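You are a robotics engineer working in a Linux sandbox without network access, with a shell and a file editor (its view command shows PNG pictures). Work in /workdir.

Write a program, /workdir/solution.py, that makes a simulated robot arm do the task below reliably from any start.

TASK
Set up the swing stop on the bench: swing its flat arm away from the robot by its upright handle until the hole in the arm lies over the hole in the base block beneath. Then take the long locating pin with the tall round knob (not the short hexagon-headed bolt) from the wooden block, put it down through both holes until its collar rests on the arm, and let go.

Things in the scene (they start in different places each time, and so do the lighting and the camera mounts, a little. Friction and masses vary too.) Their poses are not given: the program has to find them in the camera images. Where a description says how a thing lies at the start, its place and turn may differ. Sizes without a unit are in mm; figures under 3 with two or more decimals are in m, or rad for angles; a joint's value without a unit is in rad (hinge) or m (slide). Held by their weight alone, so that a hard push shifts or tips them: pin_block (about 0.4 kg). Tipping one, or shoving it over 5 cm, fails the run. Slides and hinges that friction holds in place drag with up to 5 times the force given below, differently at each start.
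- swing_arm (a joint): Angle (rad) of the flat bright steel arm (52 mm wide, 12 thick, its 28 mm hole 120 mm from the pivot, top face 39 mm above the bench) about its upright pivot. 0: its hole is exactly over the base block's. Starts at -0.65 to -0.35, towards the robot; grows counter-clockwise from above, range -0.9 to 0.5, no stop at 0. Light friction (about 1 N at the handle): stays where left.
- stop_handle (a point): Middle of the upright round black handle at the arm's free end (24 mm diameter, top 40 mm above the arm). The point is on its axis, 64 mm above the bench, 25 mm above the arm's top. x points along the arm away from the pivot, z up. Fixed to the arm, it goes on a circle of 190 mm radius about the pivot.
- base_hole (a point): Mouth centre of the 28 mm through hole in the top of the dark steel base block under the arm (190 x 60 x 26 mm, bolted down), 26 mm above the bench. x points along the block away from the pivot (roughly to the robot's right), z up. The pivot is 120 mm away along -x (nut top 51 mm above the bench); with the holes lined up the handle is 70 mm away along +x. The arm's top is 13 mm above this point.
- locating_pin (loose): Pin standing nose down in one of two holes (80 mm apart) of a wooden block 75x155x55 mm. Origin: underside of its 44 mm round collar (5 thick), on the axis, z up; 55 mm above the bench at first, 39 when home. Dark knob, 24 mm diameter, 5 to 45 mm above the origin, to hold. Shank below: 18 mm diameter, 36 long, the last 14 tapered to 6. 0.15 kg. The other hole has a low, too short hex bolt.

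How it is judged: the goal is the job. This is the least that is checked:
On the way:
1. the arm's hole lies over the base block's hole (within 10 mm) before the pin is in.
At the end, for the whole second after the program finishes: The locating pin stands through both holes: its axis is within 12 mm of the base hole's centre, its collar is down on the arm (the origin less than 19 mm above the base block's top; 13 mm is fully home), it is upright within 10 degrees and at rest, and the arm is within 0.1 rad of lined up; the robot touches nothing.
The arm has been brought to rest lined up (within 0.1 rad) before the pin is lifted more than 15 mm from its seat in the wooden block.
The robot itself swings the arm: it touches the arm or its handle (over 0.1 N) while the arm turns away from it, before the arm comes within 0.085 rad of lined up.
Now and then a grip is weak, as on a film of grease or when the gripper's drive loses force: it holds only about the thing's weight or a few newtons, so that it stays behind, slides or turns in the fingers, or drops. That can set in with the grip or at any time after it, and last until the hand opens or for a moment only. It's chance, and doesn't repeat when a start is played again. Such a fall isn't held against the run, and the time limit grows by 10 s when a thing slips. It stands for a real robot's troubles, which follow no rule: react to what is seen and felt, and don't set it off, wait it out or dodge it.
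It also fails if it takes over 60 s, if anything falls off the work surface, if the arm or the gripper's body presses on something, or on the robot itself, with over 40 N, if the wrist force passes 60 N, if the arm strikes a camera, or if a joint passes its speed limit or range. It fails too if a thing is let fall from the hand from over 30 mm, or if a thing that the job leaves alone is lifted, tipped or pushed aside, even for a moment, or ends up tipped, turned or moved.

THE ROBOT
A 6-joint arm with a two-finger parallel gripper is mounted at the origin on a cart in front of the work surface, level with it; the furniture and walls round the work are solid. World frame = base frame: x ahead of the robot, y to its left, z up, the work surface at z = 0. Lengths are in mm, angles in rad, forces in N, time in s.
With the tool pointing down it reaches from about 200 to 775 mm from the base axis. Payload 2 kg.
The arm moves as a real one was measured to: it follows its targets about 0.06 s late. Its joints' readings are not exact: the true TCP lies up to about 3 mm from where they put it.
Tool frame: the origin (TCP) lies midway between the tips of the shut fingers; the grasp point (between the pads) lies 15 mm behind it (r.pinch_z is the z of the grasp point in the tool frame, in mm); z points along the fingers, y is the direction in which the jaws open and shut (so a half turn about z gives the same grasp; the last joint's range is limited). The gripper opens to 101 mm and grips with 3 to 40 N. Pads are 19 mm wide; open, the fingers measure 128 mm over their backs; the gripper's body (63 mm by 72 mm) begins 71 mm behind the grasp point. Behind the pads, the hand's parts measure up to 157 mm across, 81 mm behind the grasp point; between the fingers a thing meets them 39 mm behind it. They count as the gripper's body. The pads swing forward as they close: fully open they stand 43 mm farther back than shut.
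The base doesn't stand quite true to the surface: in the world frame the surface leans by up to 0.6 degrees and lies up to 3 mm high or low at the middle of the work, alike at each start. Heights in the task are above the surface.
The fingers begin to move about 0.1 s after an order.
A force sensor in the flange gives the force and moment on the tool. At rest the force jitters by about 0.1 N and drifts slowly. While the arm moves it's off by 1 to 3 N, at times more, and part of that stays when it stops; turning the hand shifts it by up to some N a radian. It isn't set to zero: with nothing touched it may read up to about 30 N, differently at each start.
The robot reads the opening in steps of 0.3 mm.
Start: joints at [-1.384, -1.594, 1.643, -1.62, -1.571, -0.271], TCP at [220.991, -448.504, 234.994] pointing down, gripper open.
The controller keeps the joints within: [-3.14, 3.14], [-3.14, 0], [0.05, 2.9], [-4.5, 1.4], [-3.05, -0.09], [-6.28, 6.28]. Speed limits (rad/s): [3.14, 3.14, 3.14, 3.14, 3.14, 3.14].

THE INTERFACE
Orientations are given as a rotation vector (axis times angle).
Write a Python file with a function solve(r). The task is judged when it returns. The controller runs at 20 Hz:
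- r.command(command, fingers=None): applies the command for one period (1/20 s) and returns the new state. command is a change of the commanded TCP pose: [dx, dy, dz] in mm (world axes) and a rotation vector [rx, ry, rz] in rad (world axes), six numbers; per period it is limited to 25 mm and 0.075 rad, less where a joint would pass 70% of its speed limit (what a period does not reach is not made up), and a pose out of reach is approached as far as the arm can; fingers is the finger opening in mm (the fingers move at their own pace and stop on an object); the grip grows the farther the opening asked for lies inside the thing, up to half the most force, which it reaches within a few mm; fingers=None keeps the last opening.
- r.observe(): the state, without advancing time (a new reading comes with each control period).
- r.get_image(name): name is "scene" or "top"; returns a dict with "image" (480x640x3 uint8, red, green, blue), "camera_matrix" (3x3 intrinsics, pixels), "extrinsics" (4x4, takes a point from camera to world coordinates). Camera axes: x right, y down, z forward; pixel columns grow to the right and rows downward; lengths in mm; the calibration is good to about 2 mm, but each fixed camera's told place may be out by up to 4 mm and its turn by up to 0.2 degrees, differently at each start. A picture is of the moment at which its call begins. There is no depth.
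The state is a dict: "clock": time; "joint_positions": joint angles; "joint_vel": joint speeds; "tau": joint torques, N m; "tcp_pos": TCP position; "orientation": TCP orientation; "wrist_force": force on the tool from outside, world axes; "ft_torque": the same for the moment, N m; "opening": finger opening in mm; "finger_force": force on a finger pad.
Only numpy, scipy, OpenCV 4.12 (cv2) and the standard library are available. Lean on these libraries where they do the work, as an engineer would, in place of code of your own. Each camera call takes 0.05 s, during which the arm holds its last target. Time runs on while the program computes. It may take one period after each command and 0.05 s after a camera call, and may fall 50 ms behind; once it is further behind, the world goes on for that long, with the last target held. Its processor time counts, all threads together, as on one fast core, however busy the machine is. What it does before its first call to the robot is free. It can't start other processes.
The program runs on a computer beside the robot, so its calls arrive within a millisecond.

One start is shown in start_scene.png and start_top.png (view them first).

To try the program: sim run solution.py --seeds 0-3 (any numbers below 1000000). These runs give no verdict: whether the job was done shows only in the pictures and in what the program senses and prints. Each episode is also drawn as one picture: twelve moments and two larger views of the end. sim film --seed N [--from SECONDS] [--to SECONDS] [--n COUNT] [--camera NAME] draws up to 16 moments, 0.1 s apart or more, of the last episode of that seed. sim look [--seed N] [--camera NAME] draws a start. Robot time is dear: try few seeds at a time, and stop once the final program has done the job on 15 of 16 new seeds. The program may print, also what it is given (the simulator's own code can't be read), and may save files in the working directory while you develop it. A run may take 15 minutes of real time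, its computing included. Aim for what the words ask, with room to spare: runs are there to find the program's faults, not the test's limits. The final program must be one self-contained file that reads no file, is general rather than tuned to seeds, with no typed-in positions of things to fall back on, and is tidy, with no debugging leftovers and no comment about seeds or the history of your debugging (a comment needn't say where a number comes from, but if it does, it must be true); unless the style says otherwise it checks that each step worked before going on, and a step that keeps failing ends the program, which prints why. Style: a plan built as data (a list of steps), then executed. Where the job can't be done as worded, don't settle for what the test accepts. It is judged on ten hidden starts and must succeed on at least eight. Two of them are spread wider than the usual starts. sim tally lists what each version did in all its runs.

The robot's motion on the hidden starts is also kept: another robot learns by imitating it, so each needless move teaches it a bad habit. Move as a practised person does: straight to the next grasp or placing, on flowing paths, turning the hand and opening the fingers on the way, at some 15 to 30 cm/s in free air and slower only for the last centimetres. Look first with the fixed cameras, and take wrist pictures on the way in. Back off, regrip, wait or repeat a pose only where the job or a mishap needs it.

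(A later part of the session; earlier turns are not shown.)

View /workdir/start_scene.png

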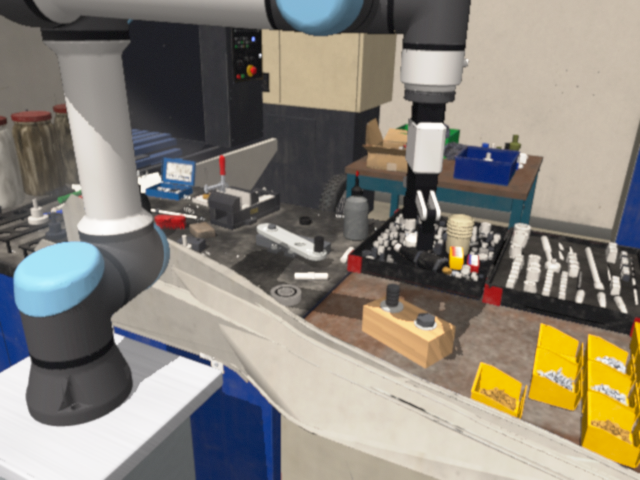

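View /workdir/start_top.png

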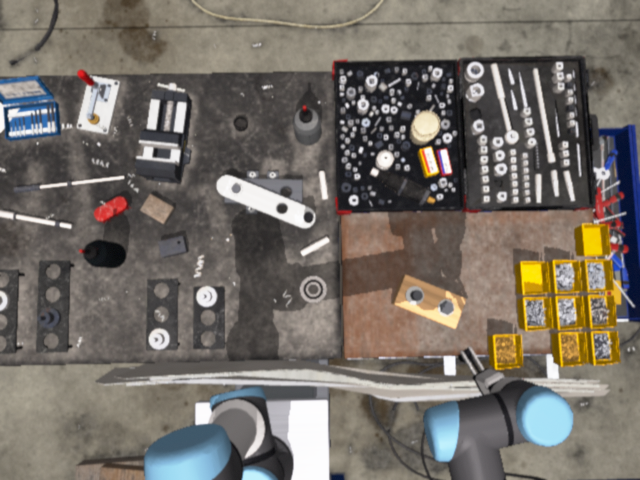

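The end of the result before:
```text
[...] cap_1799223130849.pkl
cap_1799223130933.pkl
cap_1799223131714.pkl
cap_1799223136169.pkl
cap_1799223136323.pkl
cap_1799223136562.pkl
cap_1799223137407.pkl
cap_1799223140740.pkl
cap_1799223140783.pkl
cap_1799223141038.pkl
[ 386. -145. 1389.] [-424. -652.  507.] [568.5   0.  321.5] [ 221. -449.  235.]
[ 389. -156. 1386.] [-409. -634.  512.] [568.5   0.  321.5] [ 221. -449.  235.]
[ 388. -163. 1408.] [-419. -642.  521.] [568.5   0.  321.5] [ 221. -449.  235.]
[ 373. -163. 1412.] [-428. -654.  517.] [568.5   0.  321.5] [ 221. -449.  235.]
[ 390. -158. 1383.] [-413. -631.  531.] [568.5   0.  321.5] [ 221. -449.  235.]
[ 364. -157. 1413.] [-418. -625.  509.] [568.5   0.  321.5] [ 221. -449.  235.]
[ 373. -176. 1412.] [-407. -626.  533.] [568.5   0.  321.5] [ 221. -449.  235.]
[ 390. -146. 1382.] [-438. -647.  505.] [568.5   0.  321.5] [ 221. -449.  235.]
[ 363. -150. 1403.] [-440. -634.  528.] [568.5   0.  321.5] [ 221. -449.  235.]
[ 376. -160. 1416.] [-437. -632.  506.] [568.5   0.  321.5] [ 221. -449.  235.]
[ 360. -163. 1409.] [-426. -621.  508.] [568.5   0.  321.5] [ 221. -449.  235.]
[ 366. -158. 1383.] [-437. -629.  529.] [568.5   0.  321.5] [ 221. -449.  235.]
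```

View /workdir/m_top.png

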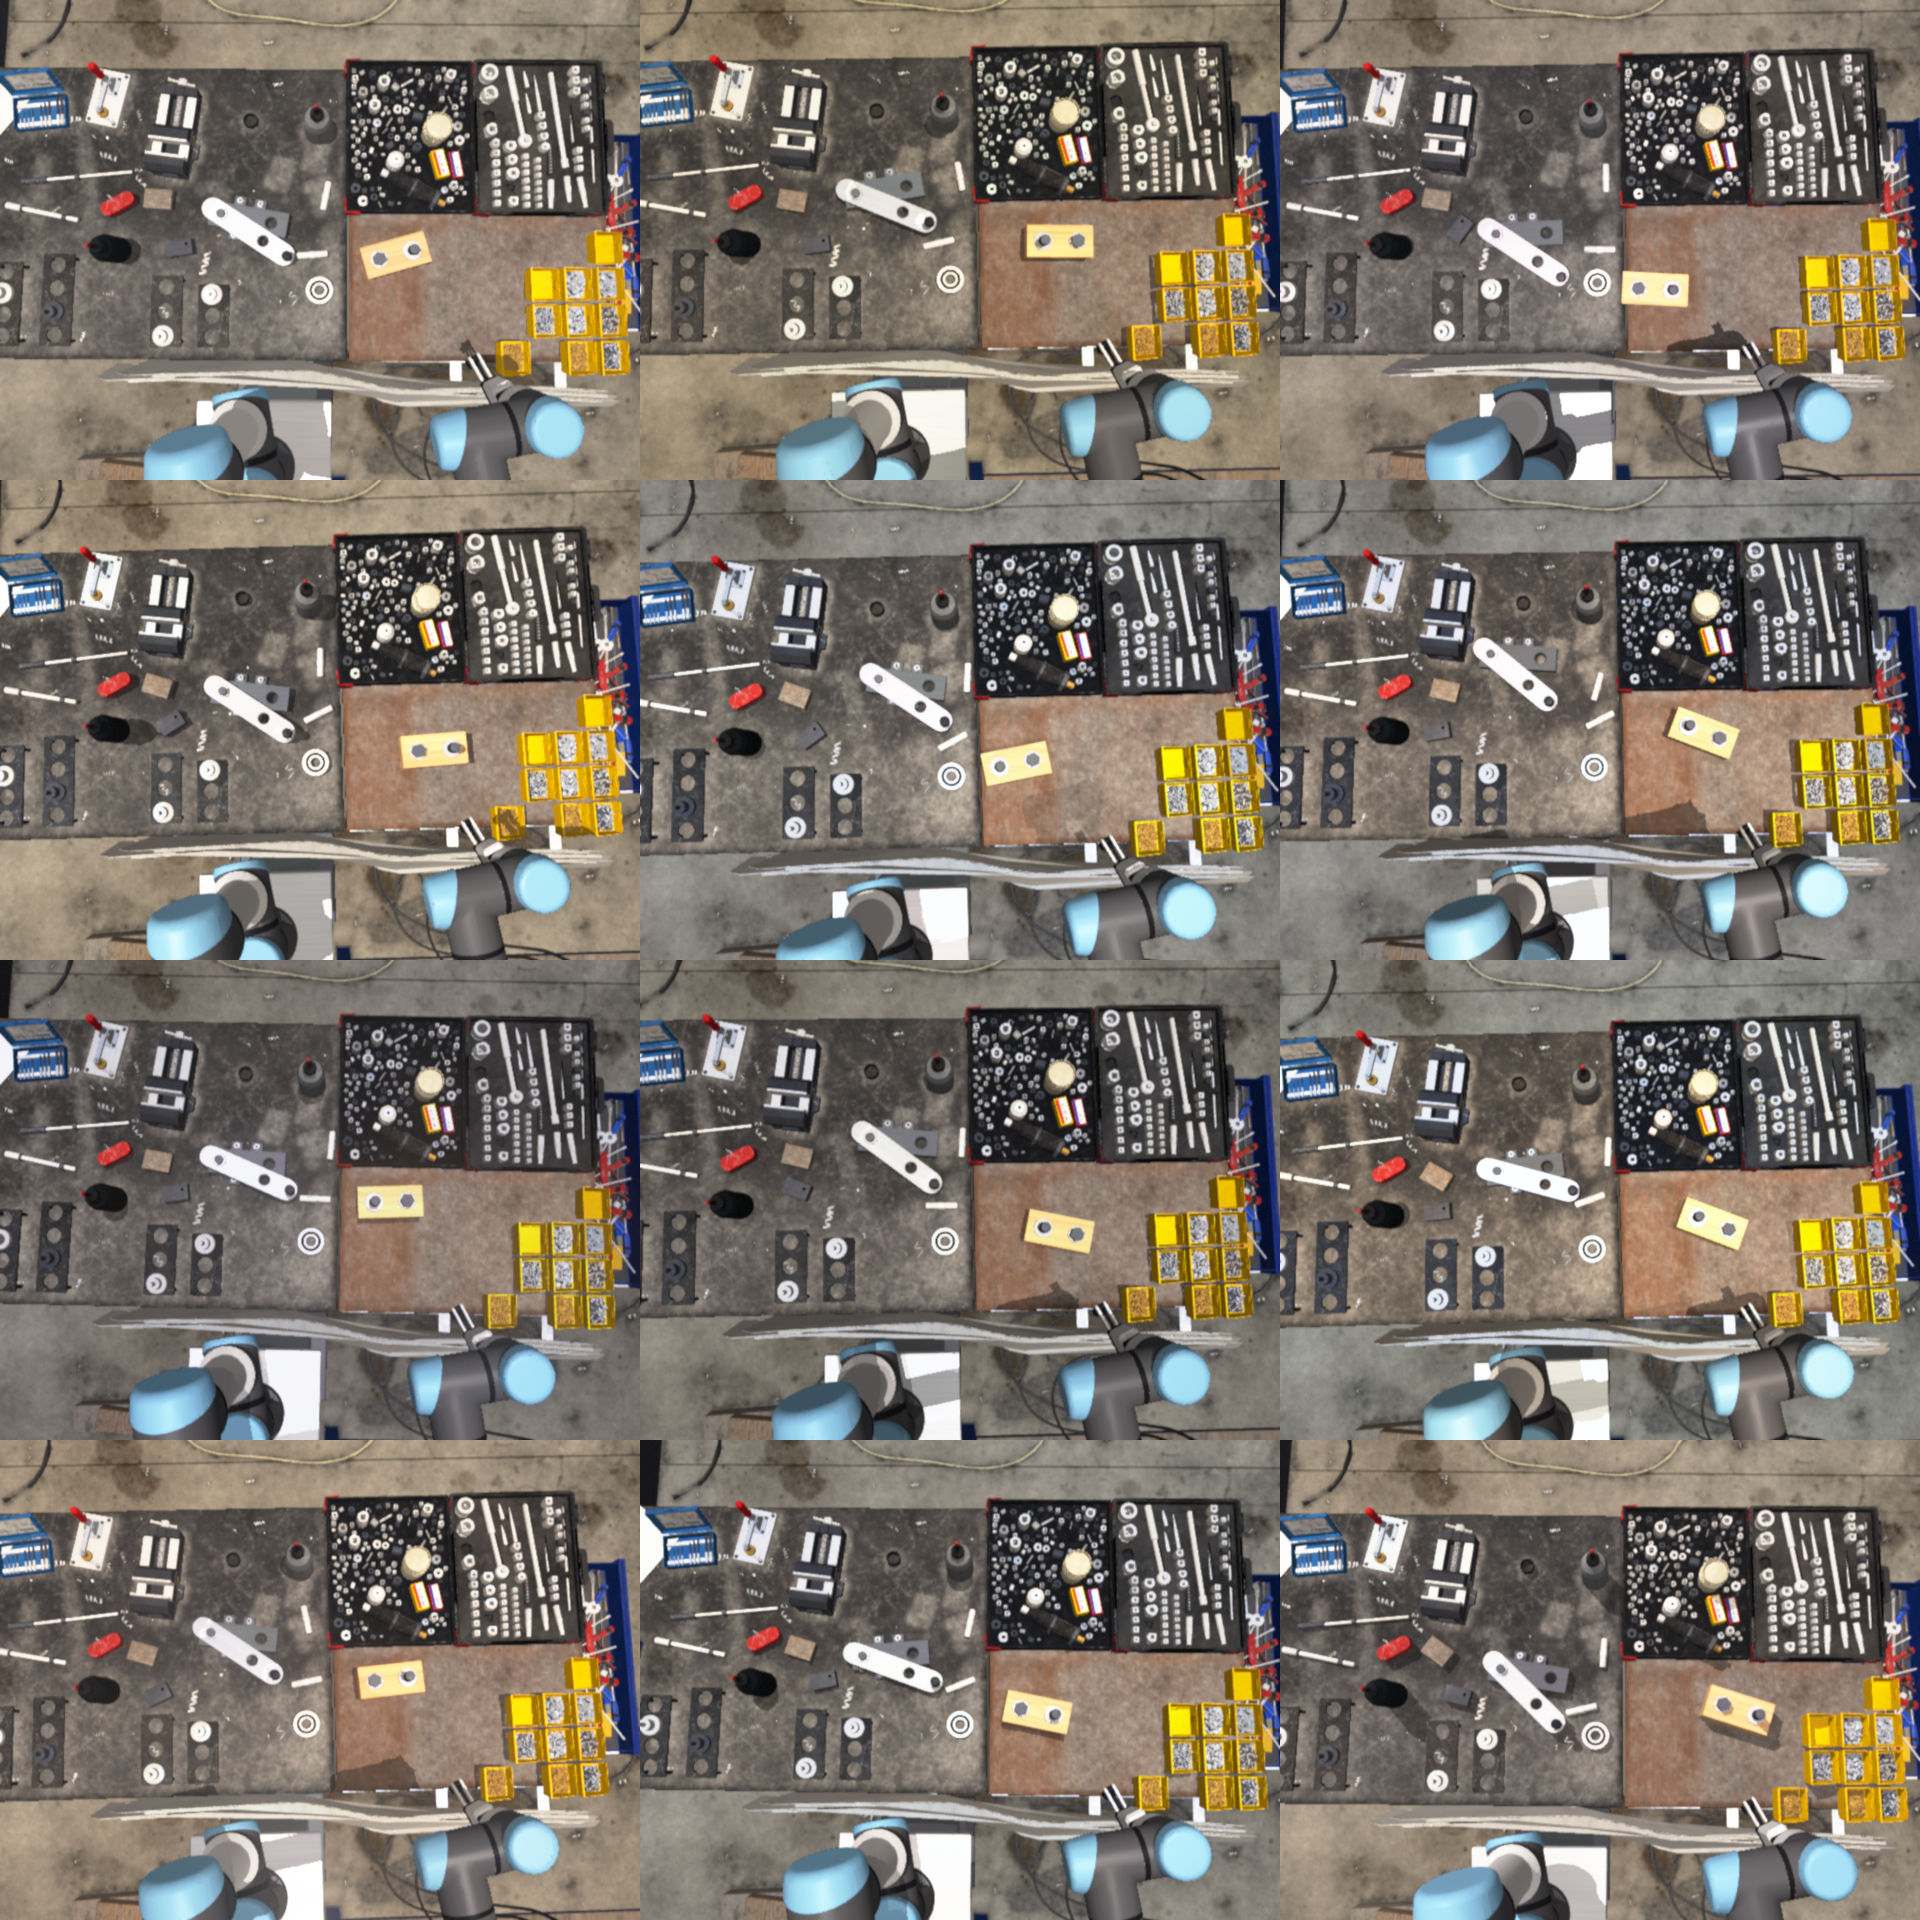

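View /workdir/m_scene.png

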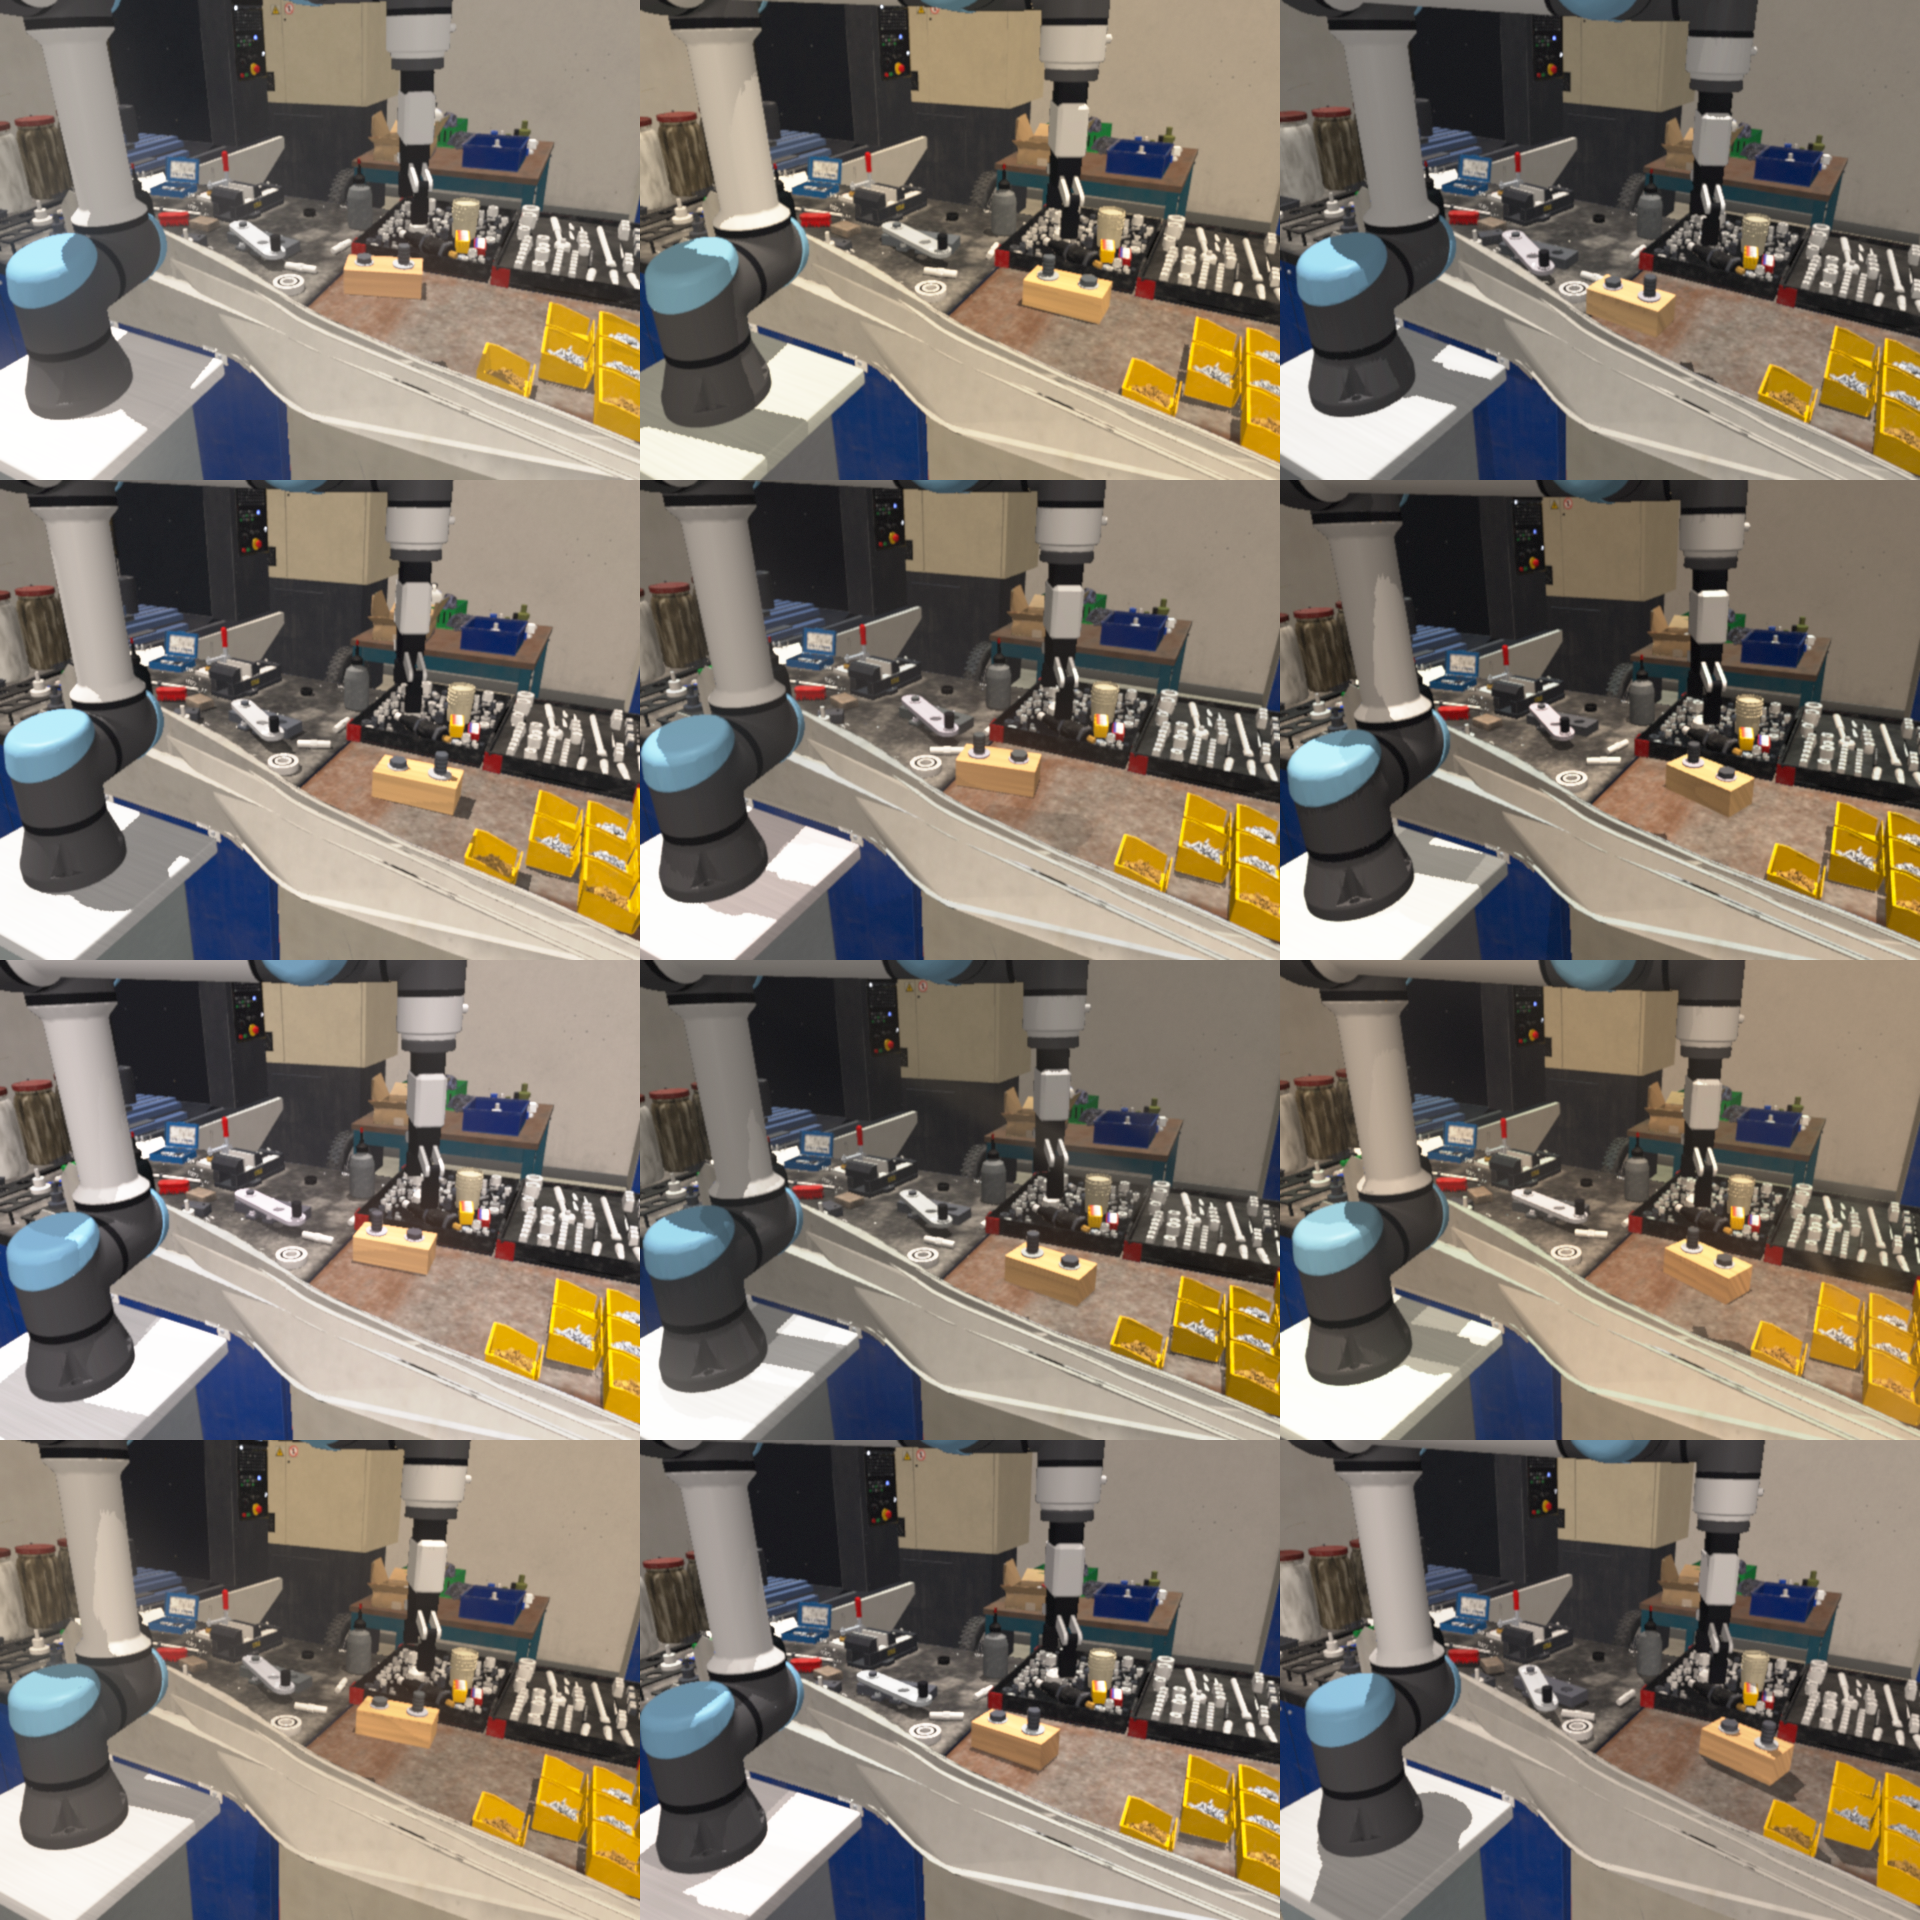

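```bash
cd /workdir; cat > view2.py <<'E'
import pickle,glob,cv2,numpy as np
fs=sorted(glob.glob('data/cap*.pkl'))
D=[pickle.load(open(f,'rb')) for f in fs]
def proj(c,P):
    E=np.linalg.inv(c['extrinsics']);q=P@E[:3,:3].T+E[:3,3];q=q@c['camera_matrix'].T;return q[...,:2]/q[...,2:]
def rect(c,z,x0,x1,y0,y1,s):
    Y,X=np.meshgrid(np.arange(y1,y0,-s),np.arange(x1,x0,-s))
    uv=proj(c,np.stack([X,Y,X*0+z],-1)).astype(np.float32)
    return cv2.remap(c['image'],uv[...,0],uv[...,1],cv2.INTER_CUBIC)[:,:,::-1]
ims=[rect(d['top'],39,330,580,-170,160,.55) for d in D]
cv2.imwrite('z1.png',np.vstack([np.hstack(ims[i:i+3]) for i in range(0,12,3)]))
ims=[rect(d['top'],55,240,460,-540,-180,.6) for d in D]
cv2.imwrite('z2.png',np.vstack([np.hstack(ims[i:i+3]) for i in range(0,12,3)]))
ims=[cv2.resize(d['scene']['image'][200:350,210:510,::-1],None,fx=2.2,fy=2.2,interpolation=cv2.INTER_CUBIC) for d in D]
cv2.imwrite('z3.png',np.vstack([np.hstack(ims[i:i+3]) for i in range(0,12,3)]))
E
python3 view2.py
```

View /workdir/z1.png

View /workdir/z2.png

View /workdir/z3.png

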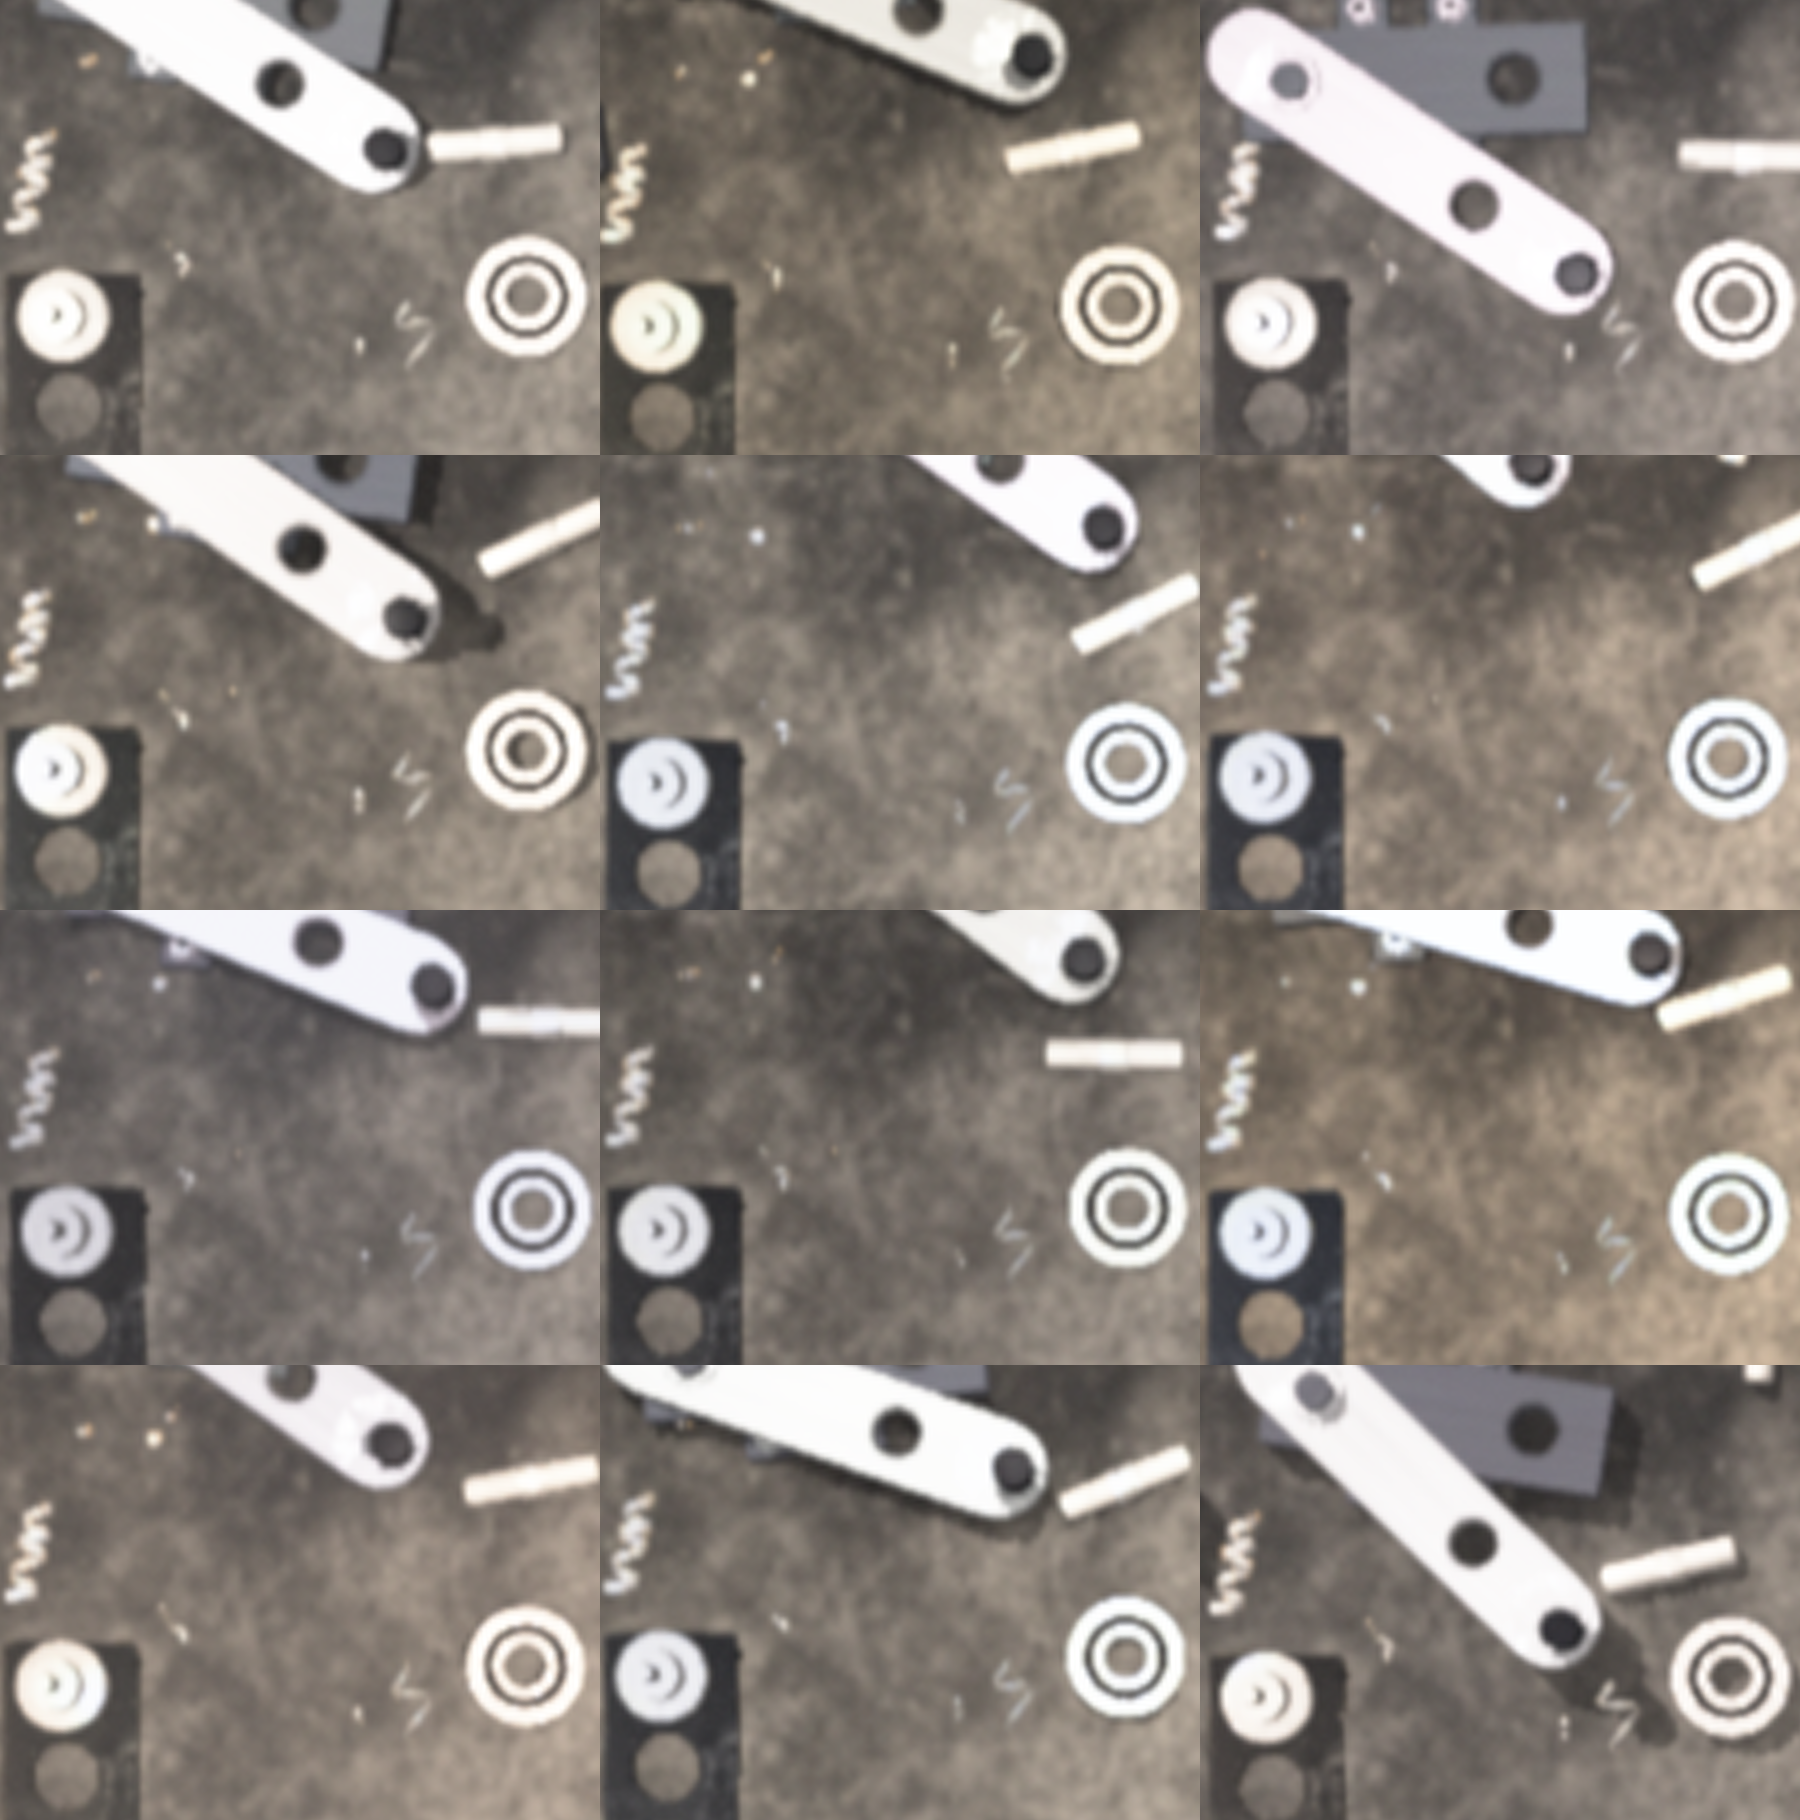

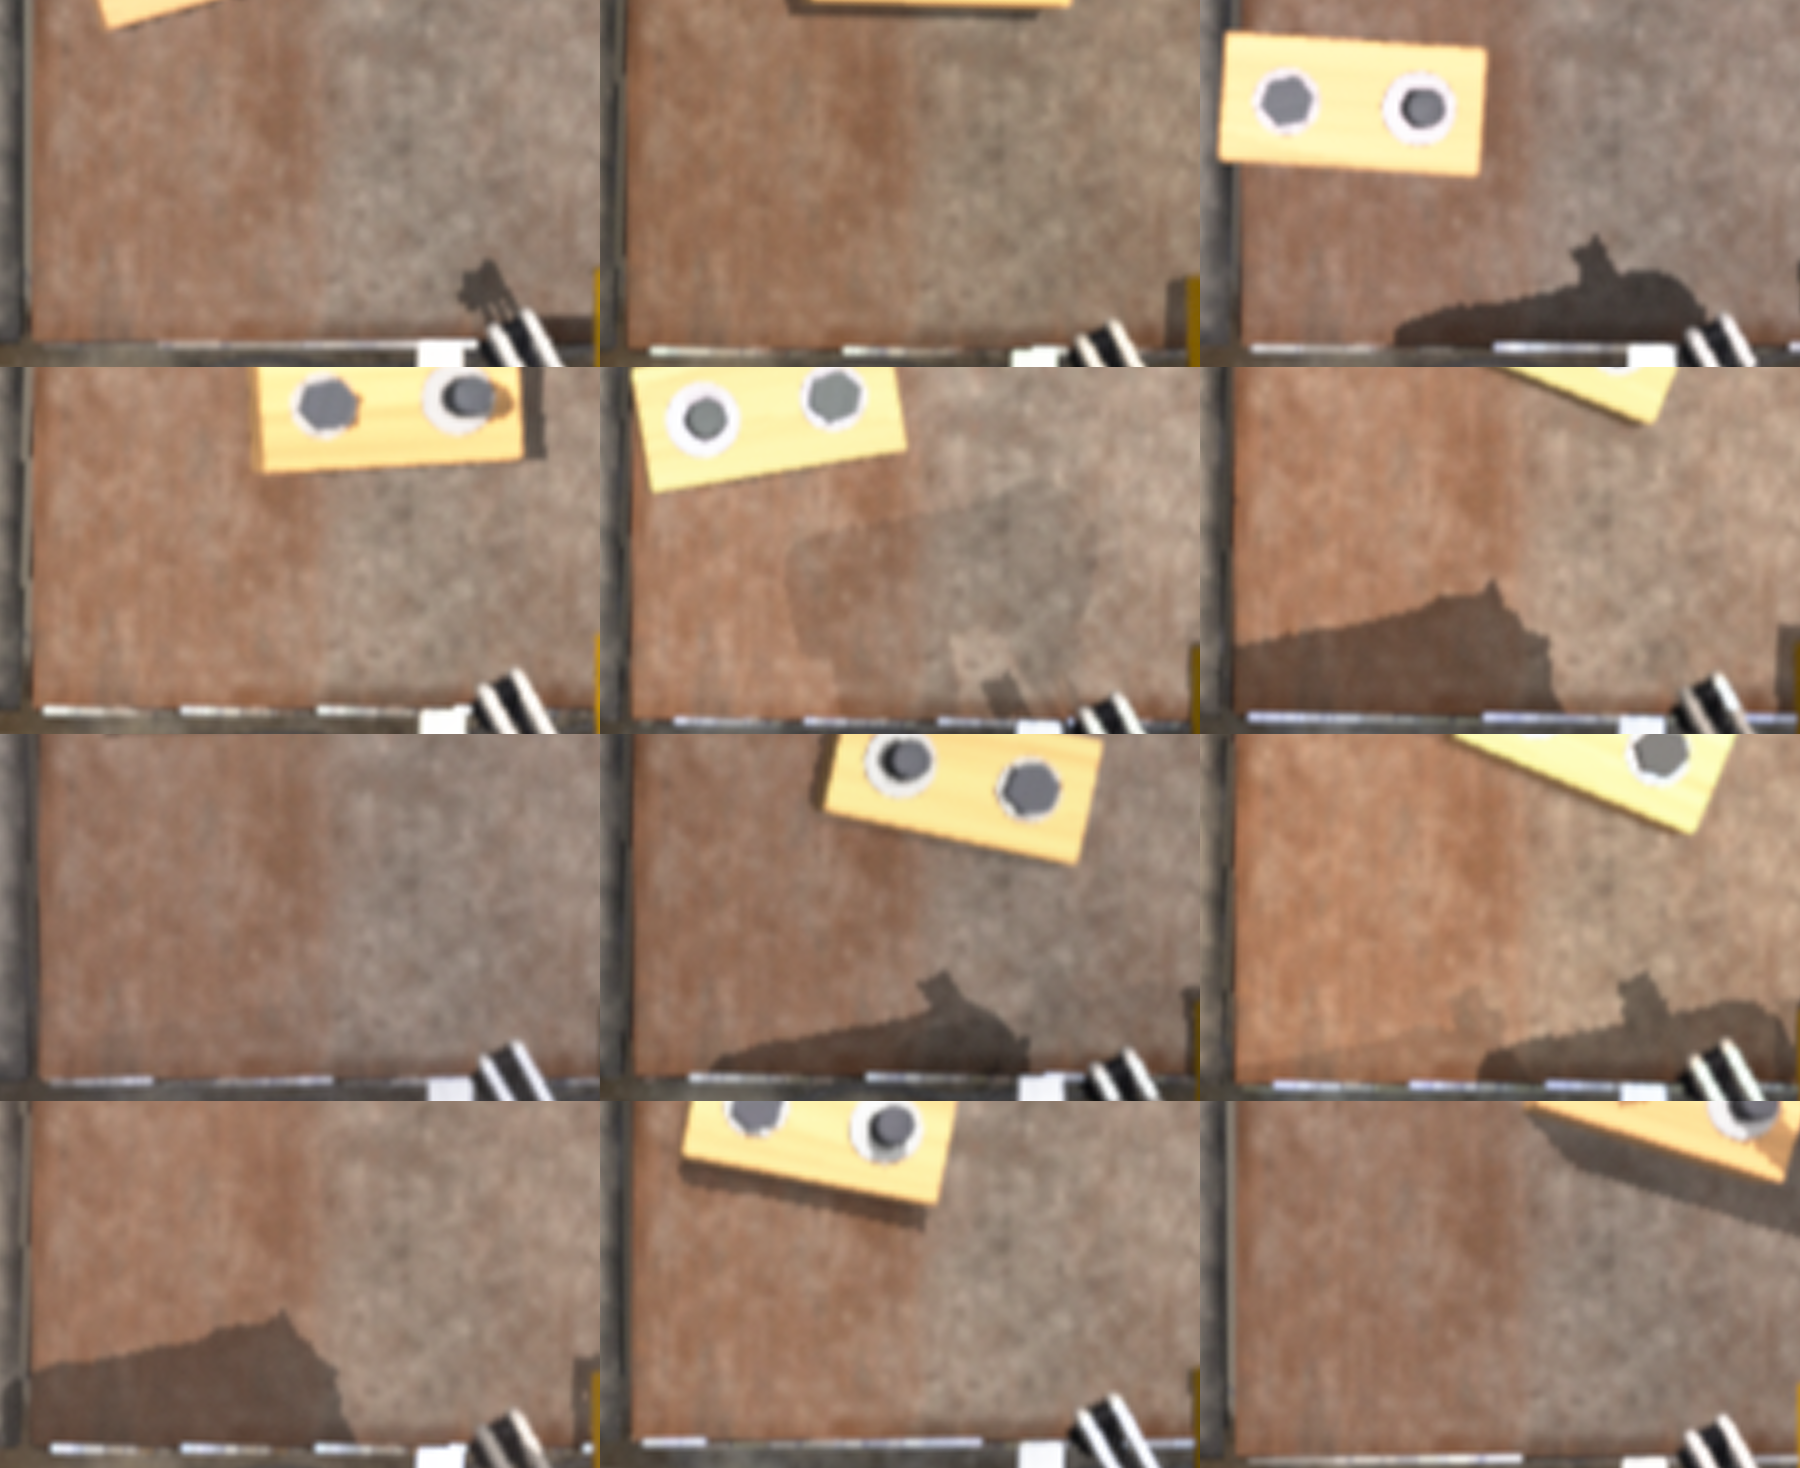

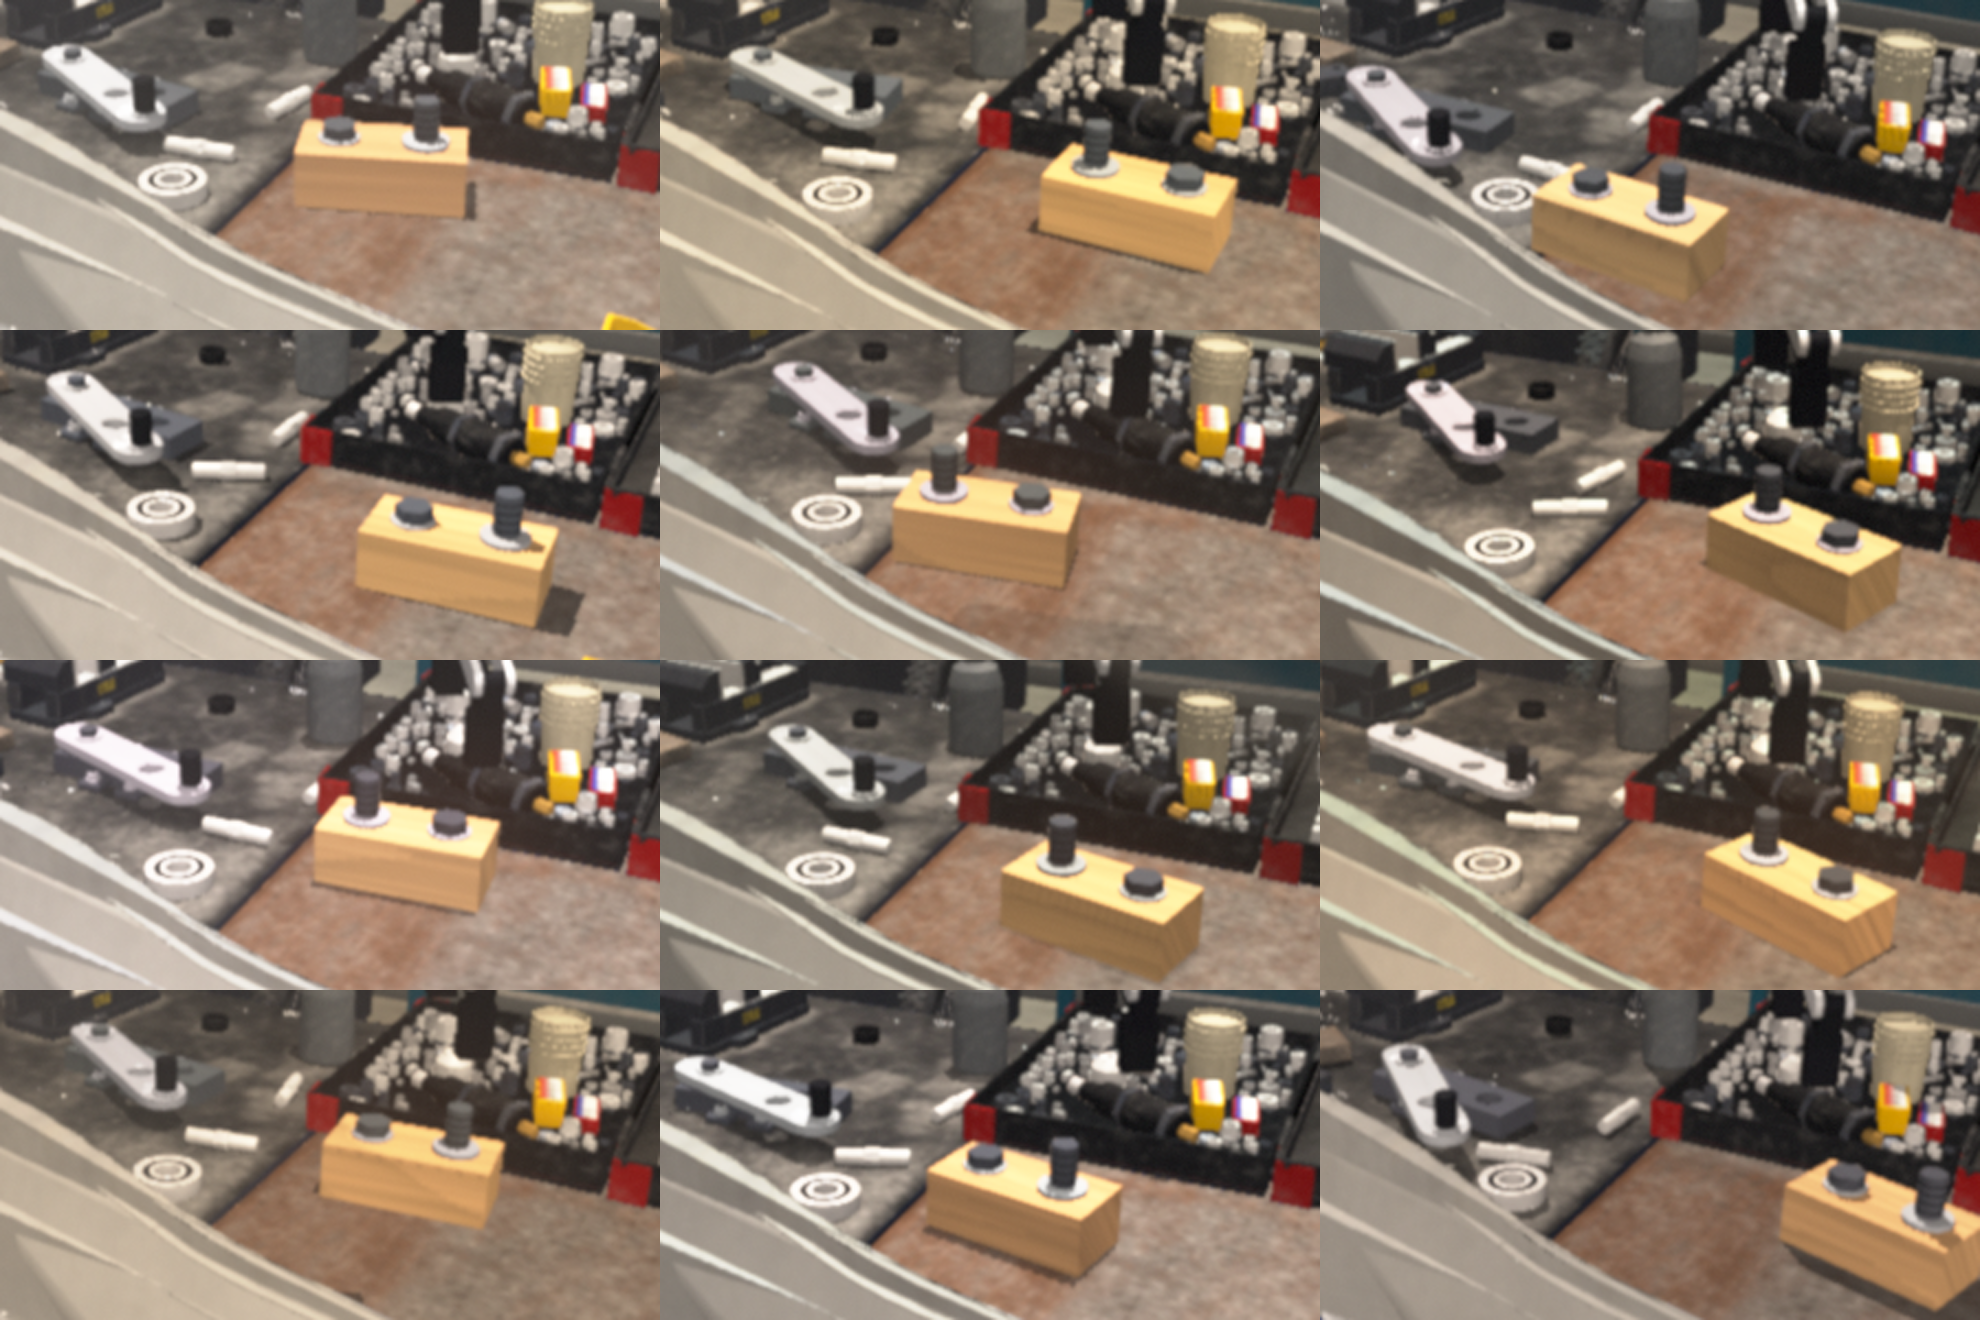

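```bash
cd /workdir; sed -i 's/39,330,580,-170,160,.55/39,460,700,-130,190,.53/' view2.py; python3 view2.py
```

View /workdir/z1.png

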